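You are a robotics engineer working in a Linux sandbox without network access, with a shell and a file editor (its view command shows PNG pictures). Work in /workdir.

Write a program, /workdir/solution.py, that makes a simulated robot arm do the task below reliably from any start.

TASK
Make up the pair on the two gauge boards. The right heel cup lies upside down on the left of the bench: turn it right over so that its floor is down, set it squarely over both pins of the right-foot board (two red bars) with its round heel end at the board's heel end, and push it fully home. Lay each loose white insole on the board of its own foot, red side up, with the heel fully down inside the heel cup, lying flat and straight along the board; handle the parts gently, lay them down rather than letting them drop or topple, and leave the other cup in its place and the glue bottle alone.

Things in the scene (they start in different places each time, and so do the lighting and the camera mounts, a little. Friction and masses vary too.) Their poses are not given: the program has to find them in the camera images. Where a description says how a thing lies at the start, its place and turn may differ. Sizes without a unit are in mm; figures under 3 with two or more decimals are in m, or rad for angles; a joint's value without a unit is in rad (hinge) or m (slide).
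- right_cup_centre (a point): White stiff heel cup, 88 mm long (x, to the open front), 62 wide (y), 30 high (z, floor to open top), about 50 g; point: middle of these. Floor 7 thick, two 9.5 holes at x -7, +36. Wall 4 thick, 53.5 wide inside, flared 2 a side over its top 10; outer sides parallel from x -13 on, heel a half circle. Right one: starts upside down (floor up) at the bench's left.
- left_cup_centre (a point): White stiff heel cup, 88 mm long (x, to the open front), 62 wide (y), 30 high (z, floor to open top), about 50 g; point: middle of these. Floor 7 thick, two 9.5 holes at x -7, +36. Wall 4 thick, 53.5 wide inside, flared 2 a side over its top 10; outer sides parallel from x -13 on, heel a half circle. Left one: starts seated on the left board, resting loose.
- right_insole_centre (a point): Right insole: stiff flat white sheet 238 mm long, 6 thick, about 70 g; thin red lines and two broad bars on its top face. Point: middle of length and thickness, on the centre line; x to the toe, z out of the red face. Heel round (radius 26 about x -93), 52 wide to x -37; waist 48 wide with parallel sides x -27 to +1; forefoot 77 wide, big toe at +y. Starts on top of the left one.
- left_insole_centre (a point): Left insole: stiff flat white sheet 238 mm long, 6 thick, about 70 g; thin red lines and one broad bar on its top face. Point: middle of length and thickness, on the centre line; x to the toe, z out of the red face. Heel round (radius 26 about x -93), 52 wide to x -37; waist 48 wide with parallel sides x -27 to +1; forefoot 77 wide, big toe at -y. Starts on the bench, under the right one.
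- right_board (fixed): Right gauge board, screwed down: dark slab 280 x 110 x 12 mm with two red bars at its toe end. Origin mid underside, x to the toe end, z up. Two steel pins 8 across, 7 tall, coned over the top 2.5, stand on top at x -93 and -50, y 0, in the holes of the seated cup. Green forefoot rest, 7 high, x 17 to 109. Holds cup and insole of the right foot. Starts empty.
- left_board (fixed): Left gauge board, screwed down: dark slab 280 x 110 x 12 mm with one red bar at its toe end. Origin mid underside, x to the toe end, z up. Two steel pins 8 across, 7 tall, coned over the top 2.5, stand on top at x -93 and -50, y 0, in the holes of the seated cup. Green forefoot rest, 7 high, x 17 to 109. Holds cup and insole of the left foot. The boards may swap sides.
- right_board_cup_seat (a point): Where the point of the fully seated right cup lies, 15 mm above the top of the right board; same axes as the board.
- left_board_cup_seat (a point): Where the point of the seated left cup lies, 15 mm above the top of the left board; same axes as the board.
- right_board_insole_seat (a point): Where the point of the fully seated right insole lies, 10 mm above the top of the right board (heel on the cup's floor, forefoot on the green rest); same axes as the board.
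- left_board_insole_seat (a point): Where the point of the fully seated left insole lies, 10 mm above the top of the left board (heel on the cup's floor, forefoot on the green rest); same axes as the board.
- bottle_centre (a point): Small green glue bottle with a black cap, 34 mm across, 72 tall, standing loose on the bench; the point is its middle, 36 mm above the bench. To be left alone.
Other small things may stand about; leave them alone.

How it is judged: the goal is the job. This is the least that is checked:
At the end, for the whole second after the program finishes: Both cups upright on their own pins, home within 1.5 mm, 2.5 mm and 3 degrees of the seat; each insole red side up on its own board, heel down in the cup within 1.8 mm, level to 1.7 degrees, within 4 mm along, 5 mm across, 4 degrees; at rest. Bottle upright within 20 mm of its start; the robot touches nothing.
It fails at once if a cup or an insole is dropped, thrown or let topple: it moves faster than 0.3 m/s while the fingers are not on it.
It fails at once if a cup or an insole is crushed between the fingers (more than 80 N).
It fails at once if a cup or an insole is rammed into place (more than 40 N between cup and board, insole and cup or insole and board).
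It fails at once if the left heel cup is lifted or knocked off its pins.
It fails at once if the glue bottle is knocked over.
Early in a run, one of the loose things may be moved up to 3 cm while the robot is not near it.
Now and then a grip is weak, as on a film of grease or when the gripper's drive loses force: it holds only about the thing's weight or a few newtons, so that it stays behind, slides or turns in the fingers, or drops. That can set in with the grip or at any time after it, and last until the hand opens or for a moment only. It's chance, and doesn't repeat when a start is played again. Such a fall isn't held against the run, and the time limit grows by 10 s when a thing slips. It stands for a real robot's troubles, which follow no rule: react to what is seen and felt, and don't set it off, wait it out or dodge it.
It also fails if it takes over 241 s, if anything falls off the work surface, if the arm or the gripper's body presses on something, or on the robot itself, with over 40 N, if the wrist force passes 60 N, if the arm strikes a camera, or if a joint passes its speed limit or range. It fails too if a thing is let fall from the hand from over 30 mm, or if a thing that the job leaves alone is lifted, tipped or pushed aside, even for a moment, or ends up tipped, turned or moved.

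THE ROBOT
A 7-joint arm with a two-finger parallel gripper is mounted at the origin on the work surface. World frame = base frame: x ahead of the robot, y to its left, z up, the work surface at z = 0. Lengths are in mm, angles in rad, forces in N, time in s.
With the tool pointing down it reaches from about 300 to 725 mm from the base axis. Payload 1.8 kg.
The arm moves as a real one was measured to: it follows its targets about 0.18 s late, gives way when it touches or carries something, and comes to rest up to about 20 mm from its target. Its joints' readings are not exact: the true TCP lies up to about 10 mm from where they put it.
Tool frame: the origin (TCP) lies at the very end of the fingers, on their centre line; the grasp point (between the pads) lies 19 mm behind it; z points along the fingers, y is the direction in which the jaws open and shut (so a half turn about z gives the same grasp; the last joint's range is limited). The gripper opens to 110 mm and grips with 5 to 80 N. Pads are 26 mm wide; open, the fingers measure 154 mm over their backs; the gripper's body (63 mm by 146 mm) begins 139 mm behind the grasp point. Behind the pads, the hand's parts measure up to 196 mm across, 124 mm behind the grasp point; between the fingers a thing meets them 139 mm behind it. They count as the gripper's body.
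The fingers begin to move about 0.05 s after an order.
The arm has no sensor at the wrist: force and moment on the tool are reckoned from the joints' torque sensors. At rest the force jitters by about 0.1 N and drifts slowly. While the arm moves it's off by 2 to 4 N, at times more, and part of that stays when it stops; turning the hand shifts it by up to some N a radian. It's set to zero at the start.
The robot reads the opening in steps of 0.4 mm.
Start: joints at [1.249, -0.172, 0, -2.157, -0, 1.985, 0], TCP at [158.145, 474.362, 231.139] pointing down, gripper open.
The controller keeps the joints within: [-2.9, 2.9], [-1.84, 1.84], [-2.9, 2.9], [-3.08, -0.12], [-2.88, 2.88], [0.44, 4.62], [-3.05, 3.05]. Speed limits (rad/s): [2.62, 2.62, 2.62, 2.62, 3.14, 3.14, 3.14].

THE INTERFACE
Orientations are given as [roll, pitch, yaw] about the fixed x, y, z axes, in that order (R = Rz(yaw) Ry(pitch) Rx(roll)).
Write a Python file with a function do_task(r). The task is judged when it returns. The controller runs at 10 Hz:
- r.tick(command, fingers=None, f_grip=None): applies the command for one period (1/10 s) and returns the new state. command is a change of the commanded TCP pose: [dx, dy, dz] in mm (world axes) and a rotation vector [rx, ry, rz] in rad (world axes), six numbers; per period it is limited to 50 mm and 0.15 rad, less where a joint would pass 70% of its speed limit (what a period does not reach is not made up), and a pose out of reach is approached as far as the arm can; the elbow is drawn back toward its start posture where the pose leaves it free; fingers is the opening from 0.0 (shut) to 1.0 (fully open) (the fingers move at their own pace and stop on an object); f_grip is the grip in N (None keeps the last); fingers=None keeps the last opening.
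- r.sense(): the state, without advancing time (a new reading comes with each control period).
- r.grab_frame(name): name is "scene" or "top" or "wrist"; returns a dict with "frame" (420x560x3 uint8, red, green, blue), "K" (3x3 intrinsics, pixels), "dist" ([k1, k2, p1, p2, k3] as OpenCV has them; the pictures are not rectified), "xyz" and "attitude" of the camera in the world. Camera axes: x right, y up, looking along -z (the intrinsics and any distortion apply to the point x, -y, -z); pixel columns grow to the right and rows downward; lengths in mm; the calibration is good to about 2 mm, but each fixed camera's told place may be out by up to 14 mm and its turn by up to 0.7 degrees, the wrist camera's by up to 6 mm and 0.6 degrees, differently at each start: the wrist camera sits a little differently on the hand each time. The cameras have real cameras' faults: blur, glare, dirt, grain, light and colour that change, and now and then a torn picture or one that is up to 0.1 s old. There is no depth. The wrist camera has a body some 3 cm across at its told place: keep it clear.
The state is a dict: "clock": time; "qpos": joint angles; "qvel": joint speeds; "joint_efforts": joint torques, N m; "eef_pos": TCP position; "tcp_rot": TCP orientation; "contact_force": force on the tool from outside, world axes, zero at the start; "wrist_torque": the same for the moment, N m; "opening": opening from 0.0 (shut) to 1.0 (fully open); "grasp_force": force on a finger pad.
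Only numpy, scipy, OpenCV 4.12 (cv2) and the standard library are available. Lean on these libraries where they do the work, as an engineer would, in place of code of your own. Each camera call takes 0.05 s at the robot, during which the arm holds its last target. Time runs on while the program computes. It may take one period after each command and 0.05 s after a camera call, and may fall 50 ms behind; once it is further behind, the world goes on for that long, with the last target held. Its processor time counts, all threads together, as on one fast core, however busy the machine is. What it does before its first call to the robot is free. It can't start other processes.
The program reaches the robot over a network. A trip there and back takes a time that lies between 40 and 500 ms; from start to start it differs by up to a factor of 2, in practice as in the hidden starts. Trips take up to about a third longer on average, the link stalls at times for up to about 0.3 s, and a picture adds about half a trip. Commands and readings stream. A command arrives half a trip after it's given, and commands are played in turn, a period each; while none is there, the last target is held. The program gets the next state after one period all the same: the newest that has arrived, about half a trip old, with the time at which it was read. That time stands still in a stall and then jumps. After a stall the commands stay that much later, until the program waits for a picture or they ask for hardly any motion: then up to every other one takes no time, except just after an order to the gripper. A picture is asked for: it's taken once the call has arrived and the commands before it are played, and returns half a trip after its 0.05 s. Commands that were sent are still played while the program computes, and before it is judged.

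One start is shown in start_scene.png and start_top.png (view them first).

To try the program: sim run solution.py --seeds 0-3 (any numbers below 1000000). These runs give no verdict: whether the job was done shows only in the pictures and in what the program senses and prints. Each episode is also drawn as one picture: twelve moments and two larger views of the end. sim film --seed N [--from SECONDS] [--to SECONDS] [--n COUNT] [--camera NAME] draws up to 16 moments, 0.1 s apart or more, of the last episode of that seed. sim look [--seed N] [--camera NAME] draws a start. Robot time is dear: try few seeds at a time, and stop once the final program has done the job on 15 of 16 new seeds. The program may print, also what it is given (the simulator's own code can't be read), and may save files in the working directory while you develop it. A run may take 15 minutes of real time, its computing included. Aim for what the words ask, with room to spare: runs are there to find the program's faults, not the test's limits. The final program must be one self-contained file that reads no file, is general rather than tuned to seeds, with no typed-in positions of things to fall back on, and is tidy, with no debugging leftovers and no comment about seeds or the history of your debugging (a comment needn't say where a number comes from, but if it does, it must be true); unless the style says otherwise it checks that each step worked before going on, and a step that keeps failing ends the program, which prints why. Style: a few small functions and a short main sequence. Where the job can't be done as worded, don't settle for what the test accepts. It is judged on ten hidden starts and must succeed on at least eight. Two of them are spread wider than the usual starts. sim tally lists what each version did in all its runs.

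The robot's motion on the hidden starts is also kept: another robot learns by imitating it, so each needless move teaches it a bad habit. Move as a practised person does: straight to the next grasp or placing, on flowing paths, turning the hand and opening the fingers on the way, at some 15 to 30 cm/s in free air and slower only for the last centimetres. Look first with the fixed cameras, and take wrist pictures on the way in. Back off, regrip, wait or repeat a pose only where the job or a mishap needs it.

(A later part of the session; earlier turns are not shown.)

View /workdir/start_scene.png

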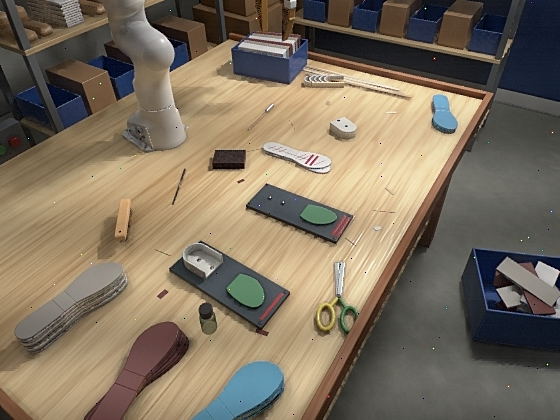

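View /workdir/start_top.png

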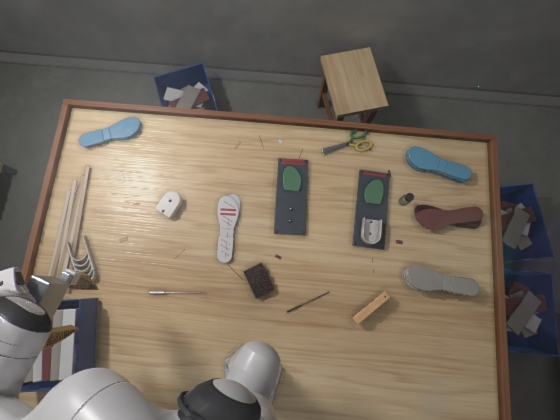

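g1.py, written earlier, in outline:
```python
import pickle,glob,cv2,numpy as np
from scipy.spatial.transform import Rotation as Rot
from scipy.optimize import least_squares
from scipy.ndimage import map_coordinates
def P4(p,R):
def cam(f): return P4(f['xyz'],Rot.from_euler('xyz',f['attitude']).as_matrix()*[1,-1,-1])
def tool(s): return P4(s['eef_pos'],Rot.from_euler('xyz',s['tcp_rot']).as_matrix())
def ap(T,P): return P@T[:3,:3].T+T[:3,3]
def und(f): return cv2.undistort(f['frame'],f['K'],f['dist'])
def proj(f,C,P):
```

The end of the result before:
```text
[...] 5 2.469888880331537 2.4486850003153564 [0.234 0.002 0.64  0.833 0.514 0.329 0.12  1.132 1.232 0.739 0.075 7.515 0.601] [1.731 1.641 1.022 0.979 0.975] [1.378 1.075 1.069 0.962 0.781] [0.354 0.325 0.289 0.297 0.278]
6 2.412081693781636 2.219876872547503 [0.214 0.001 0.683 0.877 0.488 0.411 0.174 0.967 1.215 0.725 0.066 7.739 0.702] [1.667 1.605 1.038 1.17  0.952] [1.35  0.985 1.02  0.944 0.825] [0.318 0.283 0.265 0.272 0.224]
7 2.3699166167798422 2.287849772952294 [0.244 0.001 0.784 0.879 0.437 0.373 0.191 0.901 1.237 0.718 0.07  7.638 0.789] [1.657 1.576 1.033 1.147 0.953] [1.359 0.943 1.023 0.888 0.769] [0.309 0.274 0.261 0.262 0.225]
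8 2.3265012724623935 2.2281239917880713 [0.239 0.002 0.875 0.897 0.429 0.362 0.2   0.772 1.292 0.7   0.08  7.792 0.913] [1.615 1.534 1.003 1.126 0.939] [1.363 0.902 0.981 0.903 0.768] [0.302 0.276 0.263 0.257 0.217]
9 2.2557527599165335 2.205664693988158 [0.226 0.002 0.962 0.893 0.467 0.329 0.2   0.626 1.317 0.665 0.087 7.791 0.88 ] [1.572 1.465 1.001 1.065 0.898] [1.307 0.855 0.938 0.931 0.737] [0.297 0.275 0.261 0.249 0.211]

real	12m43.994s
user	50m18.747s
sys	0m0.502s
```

```bash
cd /workdir; cat > src/c_models.py <<'E'
# ---------------------------------------------------------------- models of the things

# An edge point lies where two faces meet. `tint` weighs R, G, B so that its `face` side scores
# higher than what lies beyond; `thin` marks the middle of a drawn line instead of a step.
Edges = namedtuple("Edges", "point face side tint thin")
WHITE, DARK, RED, GREEN, ORANGE, ANY = range(6)
TINTS = np.array([[-0.4, 0, 1], [-1, 0, 0.5], [0.6, -1, 0], [-0.3, 1, -0.5], [0.4, 0, -1], [0.4, 0.4, 0.4]], "f4")

CUP_RADIUS, CUP_END, CUP_HOLES, WAIST, WAIST_X = 30.75, 43.75, (-7, 36), 48.0, -13.0
CUP_SEAT, INSOLE_SEAT = pose(-86, 0, 27), pose(-6, 0, 22)

# Outlines (anticlockwise, right foot) and markings, as measured in wrist pictures.
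SOLE = [(-93, -26), (-37, -26), (-27, -24), (1, -24), (16, -29), (33, -35), (52, -38.5), (68, -38.5), (82, -34),
        (96, -26.5), (109, -15), (117, -1), (119, 12), (116, 24), (107, 33), (91, 38), (71, 39), (50, 36.5),
        (29, 32), (13, 26.5), (1, 24), (-27, 24), (-37, 26), (-93, 26)]
SOLE_LINES = [[(-93, -15), (-76, 15.5)], [(-75.5, -17), (-56.5, 17)], [(-56, -15.5), (-38, 15)],
              [(10, -18), (29.5, 16)], [(23.5, -20.5), (46, 18.5)], [(77, -21), (98.5, 18)], [(-98, -4), (46, -5.2)]]
SOLE_BARS = {"right": [(48, 55.5), (64, 71.5)], "left": [(64, 71.5)]}
REST = [(16.5, -24.5), (29, -30), (47, -33), (61, -33), (73, -29), (87, -21.5), (99.5, -10.5), (107.5, 2.5),
        (109.3, 12.5), (106, 22.5), (96.5, 30.5), (81.5, 35), (64.5, 36), (44, 33.5), (24, 29), (16.5, 24.5)]
BOARD_BARS = {"right": [(118.5, 126.5), (131, 139)], "left": [(125, 133)]}


def trace(corners, plane, tint, closed=False, thin=False, spacing=3.0):
    """Edge points along a path in the xy plane of `plane`, the face to the left of the path."""
    corners = np.array(list(corners) + list(corners[:closed]), float)
    legs = np.diff(corners, axis=0)
    reach = np.r_[0, np.cumsum(norm(legs, axis=1))]
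    count = max(2, round(reach[-1] / spacing))
    at = (np.arange(count) + 0.5) * reach[-1] / count
    leg = np.searchsorted(reach, at) - 1
    along = legs[leg] / norm(legs[leg], axis=1, keepdims=True)
    xy = corners[leg] + along * (at - reach[leg])[:, None]
    return Edges(placed(plane, np.c_[xy, 0 * at]), np.tile(plane[:3, 2], (count, 1)),
                 np.c_[along[:, 1], -along[:, 0]] @ plane[:3, :2].T, np.full(count, tint), np.full(count, thin))


def joined(*parts):
    return Edges(*map(np.concatenate, zip(*parts)))


def transformed(edges, T):
    return edges._replace(point=placed(T, edges.point), face=edges.face @ T[:3, :3].T, side=edges.side @ T[:3, :3].T)


def chosen(edges, keep):
    return Edges(*(field[keep] for field in edges))


def arc(x, radius, start, stop):
    angles = np.radians(np.linspace(start, stop, 40))
    return list(np.c_[x + radius * np.cos(angles), radius * np.sin(angles)])


def box(x0, x1, half_width):
    return [(x0, -half_width), (x1, -half_width), (x1, half_width), (x0, half_width)]


def for_foot(edges, foot):
    return transformed(edges, np.diag([1, 1 if foot == "right" else -1, 1, 1.0]))


def insole_edges(foot):
    top = pose(z=3)
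    return for_foot(joined(trace(arc(-93, 26, 90, 270) + SOLE[1:], top, WHITE, spacing=4),
                           *(trace(line, top, RED, thin=True) for line in SOLE_LINES),
                           *(trace(box(*bar, 27.5), top, RED, True) for bar in SOLE_BARS[foot])), foot)


def board_edges(foot):
    return for_foot(joined(trace(box(-140, 140, 55), pose(z=12), DARK, True, spacing=4),
                           trace(REST, pose(z=19), GREEN, True),
                           *(trace(box(*bar, 41), pose(z=12), RED, True, spacing=5) for bar in BOARD_BARS[foot])), foot)


def cup_edges():
    wall = [(CUP_END, CUP_RADIUS)] + arc(-13, CUP_RADIUS, 90, 270) + [(CUP_END, -CUP_RADIUS)]
    underside, floor = pose(z=-15, roll=180), pose(z=-8)
    front = pose(CUP_END, yaw=90, roll=90)
    return joined(trace(wall, underside, WHITE, True, spacing=2.5), trace(wall, pose(z=15), WHITE, spacing=2.5),
                  *(trace(arc(x, 4.75, 360, 0), face, WHITE, spacing=1.8)
                    for x in CUP_HOLES for face in (underside, floor)),
                  trace([(CUP_RADIUS, -15), (CUP_RADIUS, 15)], front, WHITE),
                  trace([(-CUP_RADIUS, 15), (-CUP_RADIUS, -15)], front, WHITE),
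                  trace([(26.75, -8), (-26.75, -8)], front, WHITE))


def in_cup(points):
    """Which points (cup axes) lie within the cup's material."""
    x, y, z = np.moveaxis(points, -1, 0)
    out = np.hypot(np.minimum(x + 13, 0), y)
    return (abs(z) < 14.7) & (x < CUP_END - 0.3) & (out < CUP_RADIUS - 0.3) & ((z < -8.3) | (out > 27 + 0.2 * np.maximum(z - 5, 0)))


def finger_edges(gap):
    """Outlines of both fingers in tool axes: the inner face's tip and far edge, the back, the root."""
    inner = framed([0, gap / 2, 0], [[1, 0, 0], [0, 0, -1], [0, 1, 0]])
    flank = framed([FW, gap / 2, 0], [[0, 0, 1], [1, 0, 0], [0, 1, 0]])
    one = joined(trace([(FW, FT), (-FW, FT)], inner, ORANGE, spacing=1.0),
                 trace([(-FW, -2), (-FW, -100)], inner, ORANGE, spacing=2.5),
                 trace(FBACK, flank, ORANGE, spacing=2.0))
    return joined(one, transformed(one, np.diag([1, -1, 1, 1.0])))


FW,FT,FBACK=12.7,0,[(19,-70),(1.5,-2)]
Model = namedtuple("Model", "name edges solid tint centre")
CUP = Model("heel cup", cup_edges(), in_cup, WHITE, (0, 0, 0))
INSOLES = {foot: Model(foot + " insole", insole_edges(foot), None, RED, (60, 0, 3)) for foot in SOLE_BARS}
BOARDS = {foot: Model(foot + " board", board_edges(foot), None, GREEN, (60, 0, 19)) for foot in BOARD_BARS}


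E
cat > src/d_vision.py <<'E'
# ---------------------------------------------------------------- vision

class View:
    """One picture with its lens distortion removed."""

    def __init__(self, shot, mount=np.eye(4)):
        self.K = np.array(shot["K"], float)
        picture = cv2.undistort(shot["frame"], self.K, np.array(shot["dist"], float))
        self.image = cv2.GaussianBlur(picture.astype("f4"), (0, 0), 0.6)
        self.told = framed(shot["xyz"], Rotation.from_euler("xyz", shot["attitude"]).as_matrix() * [1, -1, -1])
        self.camera = self.told @ mount
        self.projection = self.K @ inv(self.camera)[:3]
        self.clear = np.zeros(picture.shape[:2], "u1")
        self.clear[4:-4, 4:-4] = 1
        self.faint = 0.012 * np.median(picture) + 0.5
        self.slopes = {}

    def pixels(self, points):
        p = points @ self.projection[:, :3].T + self.projection[:, 3]
        return p[..., :2] / np.maximum(p[..., 2:], 1)

    def on_level(self, pixels, z):
        rays = np.c_[pixels, np.ones(len(pixels))] @ inv(self.K).T @ self.camera[:3, :3].T
        return self.camera[:3, 3] + rays * (z - self.camera[2, 3]) / rays[:, 2:]

    def hide(self, points, margin=3):
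        """Ignore the part of the picture behind the convex hull of these points."""
        hull = cv2.convexHull(np.round(self.pixels(points)).astype("i4"))
        cv2.fillConvexPoly(self.clear, hull, 0)
        cv2.polylines(self.clear, [hull], True, 0, 2 * margin)

    def slope(self, tint, blur):
        """Gradient of a tint, its length squashed below 1 so that faint edges count too."""
        if (tint, blur) not in self.slopes:
            level = cv2.GaussianBlur(self.image @ TINTS[tint], (0, 0), blur)
            gx, gy = (cv2.Sobel(level, -1, *order, scale=0.125) for order in ((1, 0), (0, 1)))
            scale = self.clear / (cv2.magnitude(gx, gy) + 2 * self.faint / blur)
            self.slopes[tint, blur] = cv2.merge([gx * scale, gy * scale]).astype("f4")
        return self.slopes[tint, blur]


def sample(image, pixels, method=cv2.INTER_LINEAR):
    return cv2.remap(image, pixels.astype("f4"), None, method)


def facing(view, model, T):
    """The model's edges that the camera can see with the model at T, and their outward normals in the picture."""
    edges = model.edges
    rays = inv(T)[:3] @ view.camera[:, 3] - edges.point
    rays /= norm(rays, axis=1, keepdims=True)
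    face_seen, side_seen = (np.sum(n * rays, axis=1) > 0.03 for n in (edges.face, edges.side))
    keep = face_seen
    if model.solid:
        face_up, side_up = edges.face @ T[2, :3], edges.side @ T[2, :3]
        swap = side_seen & (~face_seen | (side_up > face_up))
        edges = edges._replace(face=np.where(swap[:, None], edges.side, edges.face),
                               side=np.where(swap[:, None], edges.face, edges.side),
                               tint=np.where(np.where(swap, side_up, face_up) > 0.5, edges.tint, ANY))
        behind = model.solid(edges.point[:, None] + rays[:, None] * np.geomspace(1, 80, 30)[:, None]).any(axis=1)
        keep = (face_seen | side_seen) & ~behind
    edges = chosen(edges, keep)
    uv, ahead, out = view.pixels(placed(T, [edges.point, edges.point + np.cross(edges.face, edges.side),
                                            edges.point + edges.side]))
    normals = (ahead - uv)[:, ::-1] * [1, -1]
    normals *= np.where(np.sum(normals * (out - uv), axis=1) < 0, -1, 1)[:, None]
    return edges, normals / (norm(normals, axis=1, keepdims=True) + 1e-9)


def grid(reach, step, heights=(0,)):
    ticks = step * np.arange(-round(reach / step), round(reach / step) + 1)
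    return np.stack(np.meshgrid(ticks, ticks, heights), axis=-1).reshape(-1, 3)


def search(view, model, poses, offsets, blur=2.0, points=70):
    """Each pose moved by the offset at which the picture's gradients agree best, best first."""
    found = []
    shifts = (offsets @ view.projection[:, :3].T).astype("f4")
    for T in poses:
        edges, normals = facing(view, model, T)
        steps = np.flatnonzero(~edges.thin)
        steps = steps[np.linspace(0, len(steps) - 1, min(points, len(steps))).astype(int)]
        scores = np.zeros(len(offsets))
        for tint in set(edges.tint[steps]):
            these = steps[edges.tint[steps] == tint]
            p = (placed(T @ np.eye(4), edges.point[these]) @ view.projection[:, :3].T + view.projection[:, 3]).astype("f4")[:, None] + shifts
            slopes = sample(view.slope(tint, blur), p[..., :2] / np.maximum(p[..., 2:], 1))
            agree = -(slopes @ normals[these, :, None].astype("f4"))[..., 0]
            scores += (0.7 * abs(agree) if tint == ANY else agree).sum(axis=0) / len(steps)
        found.append((scores.max(), shifted(T, np.r_[offsets[scores.argmax()], 0, 0, 0])))
    return sorted(found, key=lambda item: -item[0])


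def find_edges(view, edges, uv, normals, reach):
    """Offset along each normal to the best edge nearby, how plain it is, and which side is brighter."""
    at = np.arange(-reach - 2, reach + 2.01, 0.5)
    line = uv[:, None] + normals[:, None] * at[:, None]
    along = (normals[:, ::-1] * [1, -1])[:, None]
    colours = sum(sample(view.image, line + k * along) for k in (-1, 0, 1)) / 3
    fall = -2 * gaussian_filter1d(colours, 1.2, axis=1, order=1)
    crest = -4 * gaussian_filter1d(colours - colours.mean(axis=1, keepdims=True), 1.6, axis=1, order=2)
    response = np.einsum("nkc,nc->nk", np.where(edges.thin[:, None, None], crest, fall), TINTS[edges.tint])
    response[edges.tint == ANY] = 0.5 * norm(fall[edges.tint == ANY], axis=2)
    peaks = (response >= np.roll(response, 1, 1)) & (response > np.roll(response, -1, 1)) & (abs(at) <= reach)
    merit = np.where(peaks, response, 0).clip(0)
    rows, best = np.arange(len(uv)), np.argmax(merit * np.exp(-(at / reach) ** 2), axis=1).clip(1, len(at) - 2)
    before, top, after = (response[rows, best + k] for k in (-1, 0, 1))
    offset = at[best] + (0.25 * (after - before) / np.maximum(2 * top - before - after, 1e-6)).clip(-0.3, 0.3)
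    plain = merit[rows, best] ** 2 / (merit[rows, best] ** 2 + (1.5 * view.faint) ** 2)
    return offset, plain, np.sign(fall[rows, best].sum(axis=1)) * ~edges.thin


def fit(view, model, T, expected, spread, axes=np.eye(3), reaches=(5, 3, 2)):
    """Refine T on the picture's edges; returns it with the share of the edges in sight that it matches.

    `spread` (3 mm, 3 degrees, in `axes`) says how far the truth may lie from `expected`.
    """
    spread = np.r_[spread[:3], np.radians(spread[3:]), 0.3]
    to_world = np.kron(np.eye(2), axes)
    x = np.r_[to_world.T @ between(expected, T), 0] / spread
    for reach in reaches:
        edges, normals = facing(view, model, T)
        uv = view.pixels(placed(T, edges.point))
        seen = sample(view.clear, uv[None], cv2.INTER_NEAREST)[0] > 0 if len(uv) else []
        if np.sum(seen) < 30:
            return T, 0.0
        edges, normals, uv = chosen(edges, seen), normals[seen], uv[seen]
        offset, plain, brighter = find_edges(view, edges, uv, normals, reach)
        weight, scale = np.sqrt(plain) * np.where(edges.tint == ANY, 0.7, 1.3), reach / 4

        def misses(x):
            # The last unknown is the width by which bright areas bleed into dark ones.
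            now = view.pixels(placed(shifted(expected, to_world @ (x * spread)[:6]), edges.point))
            return np.sum((now - uv) * normals, axis=1) + x[6] * spread[6] * brighter - offset

        def residuals(x):
            miss = misses(x)
            return np.r_[weight * miss / np.sqrt(1 + (miss / scale) ** 2), x]

        x = least_squares(residuals, x, method="lm", xtol=1e-3, ftol=1e-3, max_nfev=80).x
        T = shifted(expected, to_world @ (x * spread)[:6])
    return T, float(np.sum(plain * (abs(misses(x)) < 1)) / max(len(plain), 0.3 * len(model.edges.point)))


def blobs(view, tint, z, size, count):
    """Places within the arm's reach, on the level z, where a tint stands out in a patch of that size."""
    blur = size * view.K[0, 0] / (view.camera[2, 3] - z) / 2
    level = cv2.resize(view.image @ BLOB_TINTS[tint], None, fx=0.5, fy=0.5, interpolation=cv2.INTER_AREA)
    contrast = cv2.GaussianBlur(level, (0, 0), blur) - cv2.GaussianBlur(level, (0, 0), 2 * blur)
    rows, columns = np.nonzero((contrast == maximum_filter(contrast, 5)) & (view.clear[::2, ::2] > 0))
    places = view.on_level(2 * np.c_[columns, rows] + 0.5, z)
    usable = (places[:, 0] > 200) & (abs(norm(places[:, :2], axis=1) - 550) < 270)
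    return places[usable][np.argsort(-contrast[rows, columns][usable])[:count]]

BLOB_TINTS={WHITE:np.array([-.3,.3,1],'f4'),RED:np.array([1,-1,0],'f4'),GREEN:np.array([-.7,1,-.3],'f4')}
E
cat > lib.py <<'E'
import pickle,glob,time
exec(''.join(open('src/'+f).read() for f in ['a_head.py','b_arm.py','c_models.py','d_vision.py']))
np.set_printoptions(precision=2,suppress=True,linewidth=200)
def tool(s): return framed(s['eef_pos'],Rotation.from_euler('xyz',s['tcp_rot']).as_matrix())
def show(T): return np.r_[T[:3,3],Rotation.from_matrix(T[:3,:3]).as_euler('xyz',degrees=True)]
def draw(view,items,z=2):
    im=cv2.resize(view.image.clip(0,255).astype('u1'),None,fx=z,fy=z,interpolation=cv2.INTER_CUBIC)
    im[cv2.resize(view.clear,None,fx=z,fy=z)==0]//=2
    for m,T in items:
        e,n=facing(view,m,T)
        for p,t in zip(view.pixels(placed(T,e.point)),e.tint):
            cv2.circle(im,tuple(np.round(((p+.5)*z-.5)*8).astype(int).tolist()),8,(255,0,255) if t==ANY else (0,60,255),-1,cv2.LINE_AA,3)
    return im
def mosaic(ims,n,fn):
    ims=ims+[ims[0]*0]*(-len(ims)%n)
    cv2.imwrite(fn,np.vstack([np.hstack(ims[i:i+n]) for i in range(0,len(ims),n)])[...,::-1])
E
cat > t1.py <<'E'
from lib import *
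import lib
S=[pickle.load(open(f,'rb')) for f in sorted(glob.glob('d/p1*.pkl'))]
S=[(o['wrist'][0],o['s']) for o in S]
for n in ('ex1','ex2'): S+=[p[:2] for p in pickle.load(open('d/%s.pkl'%n,'rb'))[1]]
ims=[];R=[];X=[]
for f,s in S:
    v=View(f);H=tool(s);t=time.time()
    m=Model('f',transformed(finger_edges(s['opening']*110),inv(v.told)@H),None,0,0)
    T=search(v,m,[v.told],grid(8,1,(-4,-2,0,2,4))@H[:3,:3].T,1.5,120)[0][1]
    T,q=fit(v,m,T,v.told,[3,3,3,.35,.35,.35]);Xm=inv(T)@v.told
    tip=inv(H)@T@inv(v.told)@H
    print(show(Xm),tip[:3,3],round(q,2),round(time.time()-t,3),round(s['opening'],2));ims.append(draw(v,[(m,T)])[400:]);X.append(np.r_[show(Xm),tip[:3,3]])
    e,n=facing(v,m,T);o,p,b=find_edges(v,e,v.pixels(placed(T,e.point)),n,3);R.append(np.where(p>.5,o,np.nan))
X=np.array(X);print(X[:16].mean(0),X[:16].std(0));print(np.nanmedian(R[:16],0).reshape(2,-1))
mosaic(ims[:12],2,'d/a.png')
E
python3 t1.py
```

View /workdir/d/a.png

```text
[ 3.63 -1.24  0.4   0.06  0.07 -0.12] [-1.33 -3.96 -0.75] 0.65 0.029 1.0
[ 0.13 -3.06 -1.66  0.06 -0.39 -0.14] [-3.6   1.4   0.85] 0.59 0.024 1.0
[-3.03 -2.13  0.67  0.25  0.4   0.22] [-2.86  1.5  -1.45] 0.6 0.027 1.0
[-0.59  0.04  2.33 -0.01  0.16  0.16] [ 0.6   0.03 -2.25] 0.55 0.024 1.0
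[-1.23  4.8  -0.87 -0.17 -0.13 -0.2 ] [5.16 1.67 2.14] 0.59 0.024 1.0
[-0.03  2.33 -4.09 -0.12 -0.03  0.29] [1.82 0.23 4.66] 0.59 0.023 1.0
[-2.77 -0.43  5.54  0.03  0.15  0.46] [ 0.73  2.37 -5.52] 0.56 0.028 1.0
[ 1.14 -0.32  0.84  0.02  0.02  0.09] [-0.22 -1.18 -0.93] 0.64 0.024 1.0
[ 3.65 -1.46 -3.23  0.06  0.07  0.15] [-2.39 -3.88  2.73] 0.63 0.021 1.0
[ 1.74 -1.54  0.46 -0.03 -0.1  -0.38] [-1.27 -1.5  -0.75] 0.51 0.023 1.0
[-2.28 -0.99  0.94 -0.33 -0.15  0.07] [ 0.5   2.89 -0.71] 0.6 0.026 1.0
[-0.95 -3.77 -2.51 -0.06 -0.42 -0.11] [-4.02  2.63  1.67] 0.63 0.022 1.0
[-0.48 -1.61  0.69  0.06 -0.16  0.27] [-1.64  1.24 -1.11] 0.6 0.025 1.0
[ 0.55  1.65  4.67 -0.05  0.01 -0.09] [ 2.86 -0.63 -4.12] 0.67 0.026 1.0
[-1.57  0.06  3.34 -0.11 -0.54 -0.15] [ 1.24  3.66 -3.11] 0.64 0.023 1.0
[ 4.94  1.38  3.81  0.22  0.11 -0.29] [ 1.39 -5.49 -3.7 ] 0.67 0.027 1.0
[-2.41 -2.03  0.61  0.27  0.26  0.27] [-2.87  1.47 -1.41] 0.59 0.026 1.0
[-3.07 -1.73  1.    0.04  0.33  0.03] [-1.6   1.77 -1.4 ] 0.65 0.03 0.85
[-3.73 -1.82 -0.39  0.08  0.49  0.29] [-2.15  1.88 -0.12] 0.43 0.028 0.85
[-3.35 -0.65  1.42 -0.03  0.6   0.17] [-0.21  1.   -1.47] 0.62 0.025 0.85
[-3.   -2.77  0.9   0.03  0.56  0.44] [-2.61  0.93 -1.52] 0.61 0.022 0.7
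[-2.85 -3.22  2.34 -0.11  0.44  0.4 ] [-2.17  1.28 -2.83] 0.55 0.029 0.7
[-3.8  -2.54  0.98 -0.01  0.62  0.47] [-2.21  1.52 -1.49] 0.64 0.023 1.0
[-3.23 -2.59  0.72 -0.09  0.49  0.62] [-2.    1.55 -1.14] 0.67 0.023 1.0
[-3.38 -1.49  0.26  0.15  0.47  0.62] [-1.95  1.74 -0.77] 0.65 0.023 0.44
[-3.49 -2.37  1.15  0.14  0.53  0.39] [-2.58  1.52 -1.82] 0.56 0.024 0.56
[-2.87 -2.61  1.   -0.05  0.45  0.64] [-2.1   1.36 -1.47] 0.61 0.027 1.0
[-3.37 -3.07  2.77 -0.1   0.4   0.37] [-1.99  1.96 -3.24] 0.56 0.035 0.44
[-2.73 -0.91  0.95  0.18  0.21  0.39] [-1.34  2.06 -1.36] 0.59 0.024 1.0
[-3.43 -2.37  0.83 -0.02  0.58  0.52] [-2.02  1.34 -1.28] 0.67 0.03 0.65
[-3.52 -2.61  2.29 -0.06  0.64  0.52] [-1.79  1.2  -2.72] 0.61 0.027 1.0
[-3.24 -2.39  1.95  0.12  0.45  0.58] [-2.32  1.71 -2.58] 0.64 0.029 1.0
[-0.72  0.21 -1.97 -0.13  0.02  0.25] [0.27 0.76 2.13] 0.45 0.019 1.0
[-2.37 -1.89 -2.56  0.2   0.54  1.01] [-3.15  0.62  1.82] 0.53 0.031 1.0
[-3.54 -0.76 -1.53 -0.18  0.39  0.2 ] [-0.37  2.03  1.58] 0.33 0.025 0.3
[ 1.01  1.63 -0.07 -0.1   0.31  0.06] [ 1.95 -2.26  0.54] 0.35 0.021 0.3
[ 0.18 -0.39  0.71 -0.01 -0.06  0.01 -0.19  0.06 -0.77] [2.27 2.07 2.69 0.14 0.23 0.23 2.39 2.6  2.61]
[[ 0.46  0.34  0.19  0.15  0.18  0.13  0.15  0.17  0.19  0.15  0.15  0.22  0.27  0.23  0.22  0.2   0.16  0.17  0.17  0.16  0.15  0.16  0.16  0.14 -0.    0.19  0.3   0.26  0.24  0.2   0.21  0.2
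   0.25  0.25  0.17  0.18  0.18  0.13  0.18  0.14  0.19  0.26  0.21  0.23  0.31  0.27  0.18  0.22  0.25  0.14  0.06  0.02  0.16  0.23  0.35  0.22  0.1  -0.01  0.12  0.27  0.27  0.35  0.1  -0.15
    nan   nan  1.86 -1.45   nan   nan -0.59 -2.95   nan  1.12 -0.75   nan -0.63  2.61 -2.77   nan   nan  0.71  2.59   nan  3.07  3.11  3.11  2.78  2.75  2.76  2.72  2.56  2.09  1.67  1.27  1.01
   0.96  0.7  -0.1 ]
 [ 0.3   0.68  0.45  0.24  0.11  0.2   0.19  0.2   0.16  0.15  0.17  0.22  0.16  0.2   0.27  0.2   0.14  0.14  0.15  0.14  0.14  0.14  0.08  0.01 -0.15  0.19  0.29  0.27  0.24  0.27  0.26  0.3
   0.25  0.2   0.19  0.08 -0.    0.23  0.28  0.15  0.34  0.3   0.13  0.29  0.29  0.11  0.3   0.03 -0.01  0.04  0.03  0.09  0.2   0.05  0.03  0.15  0.12 -0.02 -0.03  0.11 -0.15 -0.02 -0.12 -0.49
  -0.76 -2.93  2.3  -0.35 -2.86  2.82  0.65 -2.21   nan  2.18 -0.63   nan  2.63  0.44 -2.41  2.53  2.37 -0.09 -2.55  2.83  2.59  2.53  2.48  2.55  2.24  1.73  1.57  1.27  1.    0.82  0.55  0.25
  -0.11 -0.54 -1.01]]
/workdir/t1.py:15: RuntimeWarning: All-NaN slice encountered
  X=np.array(X);print(X[:16].mean(0),X[:16].std(0));print(np.nanmedian(R[:16],0).reshape(2,-1))
```

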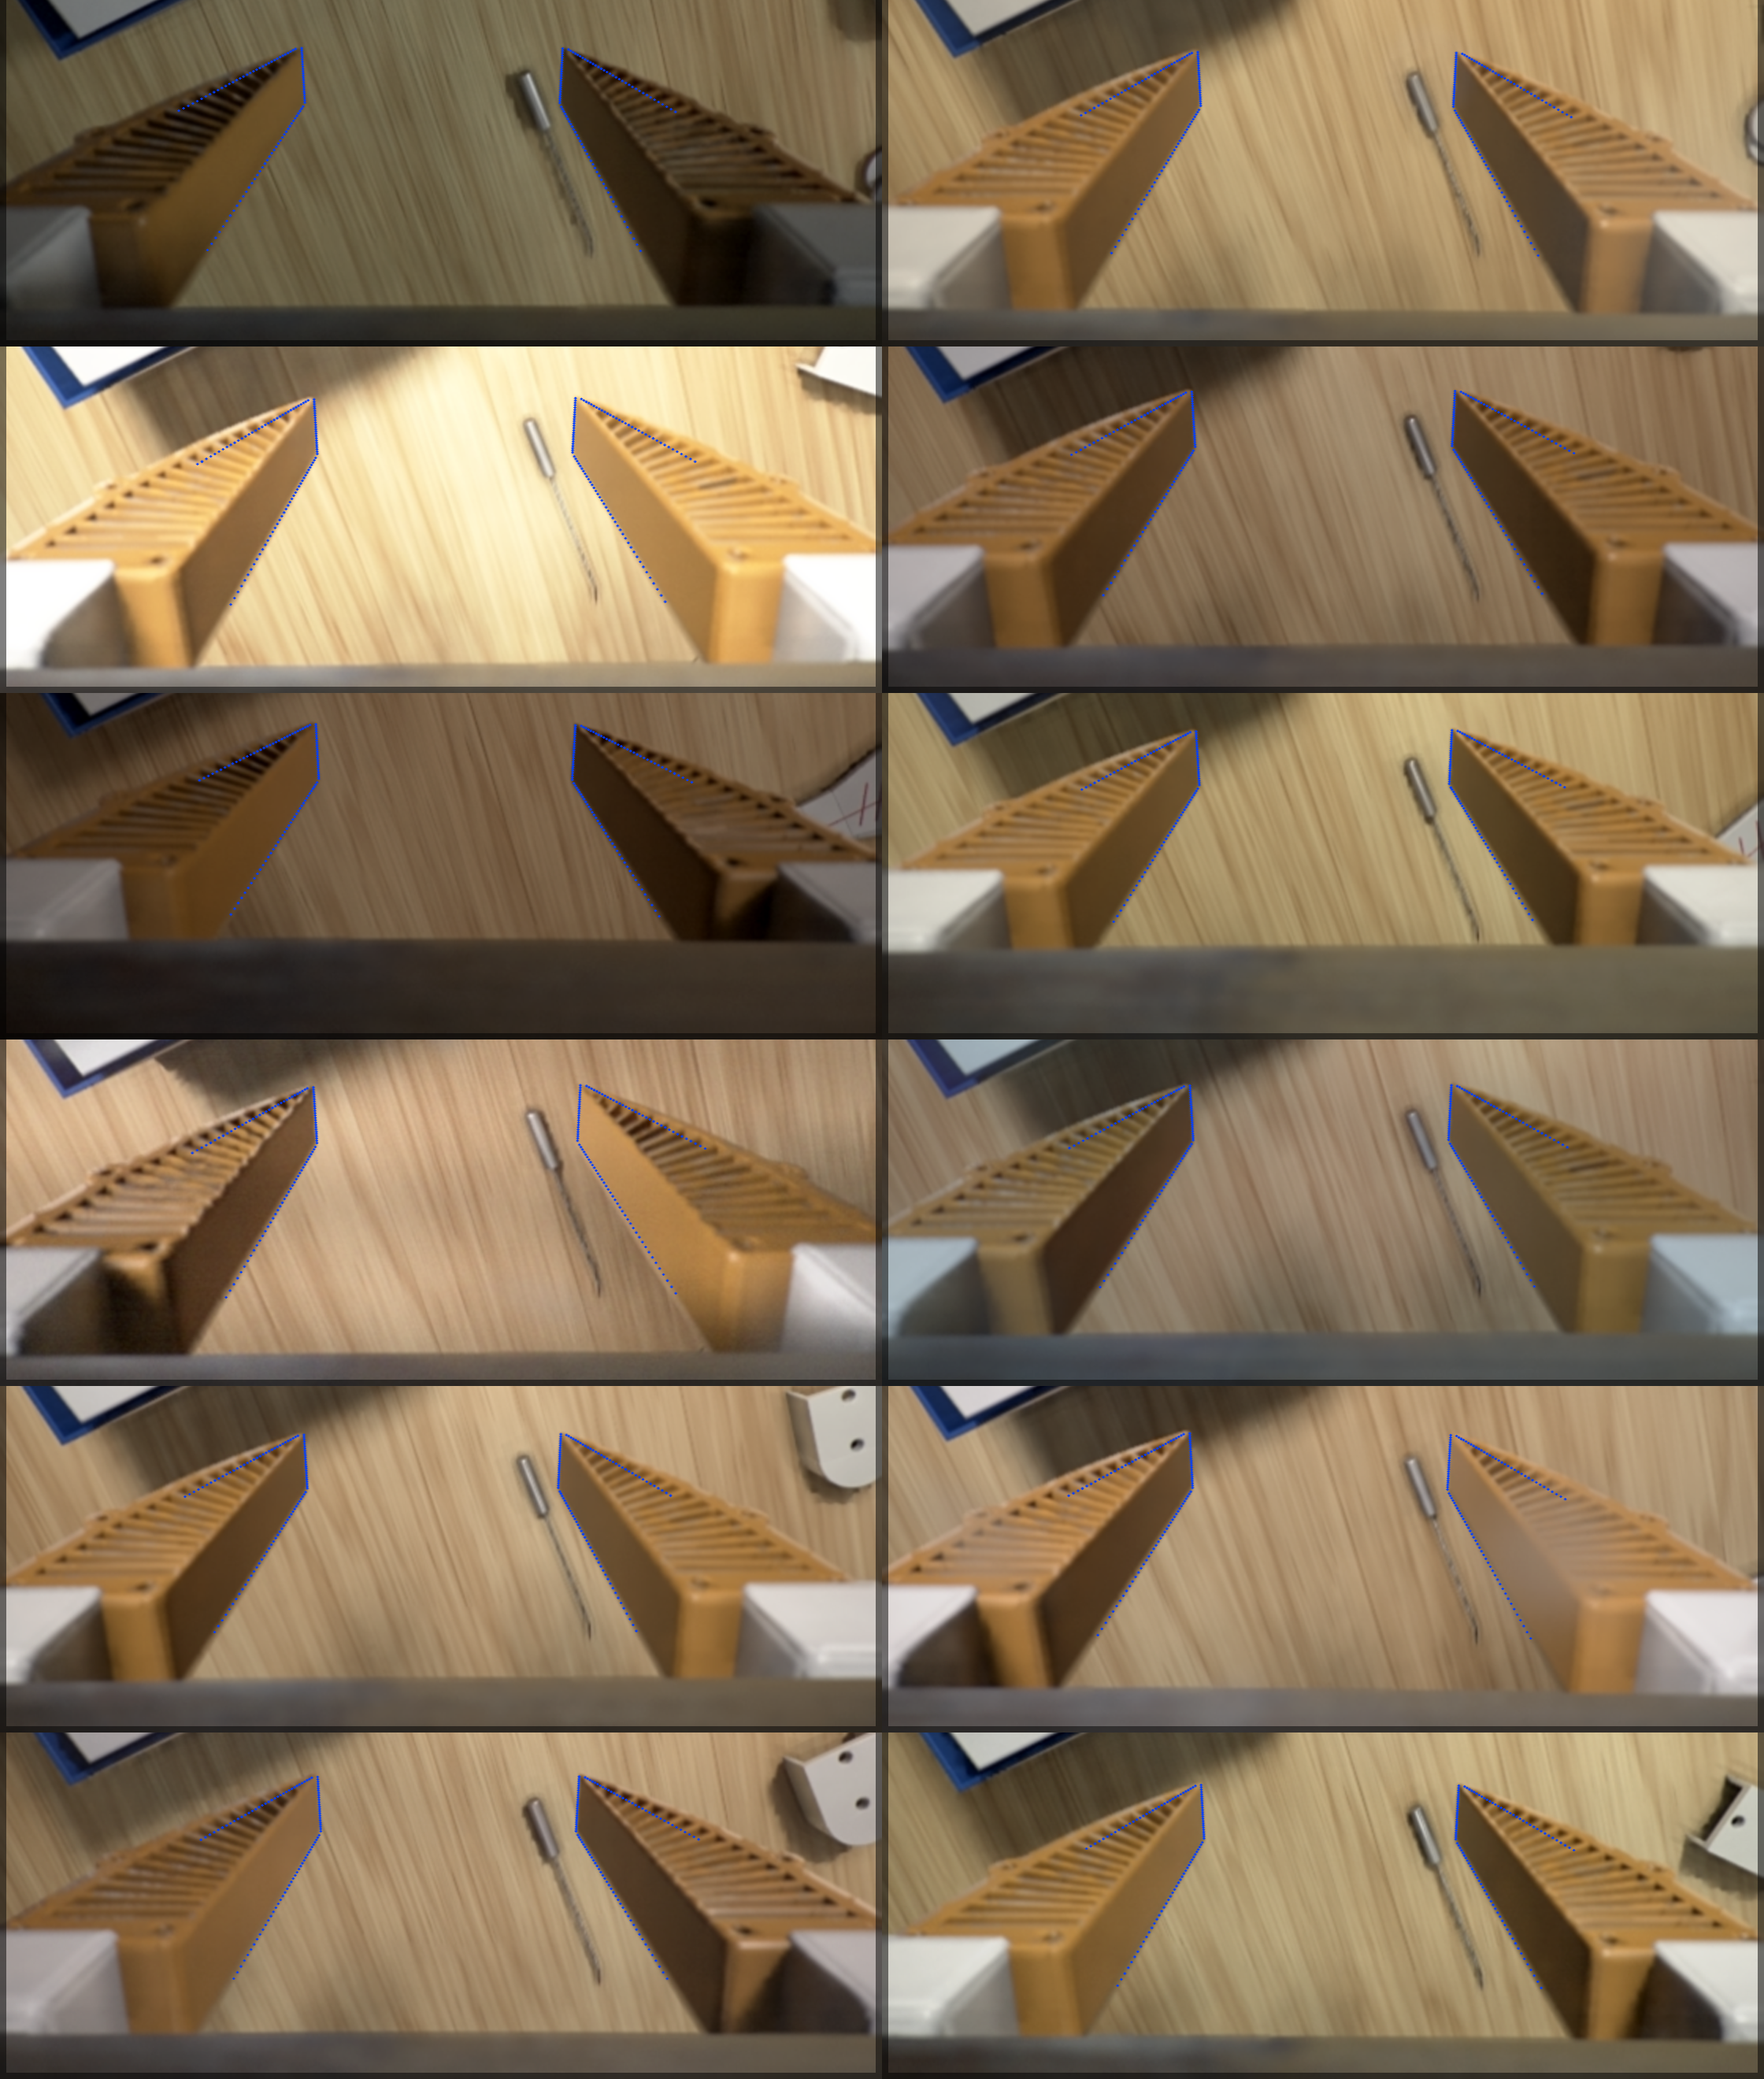

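```bash
cd /workdir; python3 - <<'E'
s=open('src/c_models.py').read()
s=s.replace("""    return joined(one, transformed(one, np.diag([1, -1, 1, 1.0])))""","""    body = trace([(BX, -22), (BX, 22)], pose(z=BZ, roll=180), DARK, spacing=1.5)
    return joined(one, transformed(one, np.diag([1, -1, 1, 1.0])), body)""").replace("FW,FT,FBACK=12.7,0,[(19,-70),(1.5,-2)]","FW,FT,FBACK,BX,BZ=12.7,0,[(35,-100),(1.5,-2)],31.5,-165")
open('src/c_models.py','w').write(s)
E
cat > t2.py <<'E'
from lib import *
import lib
S=[pickle.load(open(f,'rb')) for f in sorted(glob.glob('d/p1*.pkl'))]
S=[(o['wrist'][0],o['s']) for o in S]
V=[]
for f,s in S:
    v=View(f);H=tool(s);e=finger_edges(110);n=len(e.point)
    k=(e.point[:,0]<12.6)|(e.point[:,2]>-.1);k&=e.tint==ORANGE
    m=Model('f',transformed(chosen(e,k),inv(v.told)@H),None,0,0)
    T=search(v,m,[v.told],grid(8,1,(-4,-2,0,2,4))@H[:3,:3].T,1.5,120)[0][1]
    T,q=fit(v,m,T,v.told,[3,3,3,.35,.35,.35]);V.append((View(f,inv(T)@v.told),H,v))
from g1 import P4
acc=0;rows=[]
for v,H,v0 in V:
    zs,ys=np.meshgrid(np.arange(-130,10,.2),np.arange(50,110,.2))
    for sg in (1,-1):
        acc=acc+sample(v.image,v.pixels(placed(H,np.stack([zs*0+12.7,sg*ys,zs],-1))))
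    g=np.diff(v.image[330:415,230:330].mean(1)@[1,0,-.5]);r=330.5+g.argmin()
    d=inv(H)@v.camera;ray=d[:3,:3]@inv(v.K)@[280,r,1];rows.append(np.r_[d[:3,3],ray[0]/ray[2]])
rows=np.array(rows);print(rows)
s=least_squares(lambda p:rows[:,0]+rows[:,3]*(p[1]-rows[:,2])-p[0],[30,-160]);print(s.x,s.fun)
im=cv2.resize((acc/32*1.3).clip(0,255).astype('u1'),None,fx=2,fy=2)
for z in range(-130,10,10): cv2.line(im,((z+130)*10,0),((z+130)*10,999),(0,0,255));cv2.putText(im,str(z),((z+130)*10,12),0,.4,(0,0,0))
for y in range(0,60,5): cv2.line(im,(0,y*10),(1999,y*10),(0,0,255));cv2.putText(im,str(y-5),(0,y*10),0,.4,(0,0,0))
cv2.imwrite('d/a.png',im[...,::-1])
E
python3 t2.py
```

View /workdir/d/a.png

```text
[[  75.77    4.89 -219.84   -0.87]
 [  78.11    1.25 -221.67   -0.88]
 [  76.87   -2.03 -219.55   -0.89]
 [  74.23    0.86 -218.46   -0.85]
 [  70.22    0.16 -222.97   -0.72]
 [  73.29    1.27 -225.14   -0.74]
 [  73.79   -1.22 -215.86   -0.89]
 [  74.67    2.52 -219.83   -0.83]
 [  76.73    4.79 -223.51   -0.83]
 [  75.94    3.05 -219.75   -0.86]
 [  75.33   -1.06 -219.13   -0.86]
 [  78.98    0.36 -222.86   -0.86]
 [  75.88    0.67 -219.85   -0.87]
 [  71.83    1.95 -217.08   -0.84]
 [  73.91   -0.36 -218.34   -0.87]
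 [  72.39    6.17 -217.27   -0.84]]
[  29.49 -166.21] [-0.15 -0.03 -0.05  0.42 -0.35  0.29  0.28  0.49 -0.25  0.44  0.24  0.59 -0.51 -0.44 -0.97  0.01]
```

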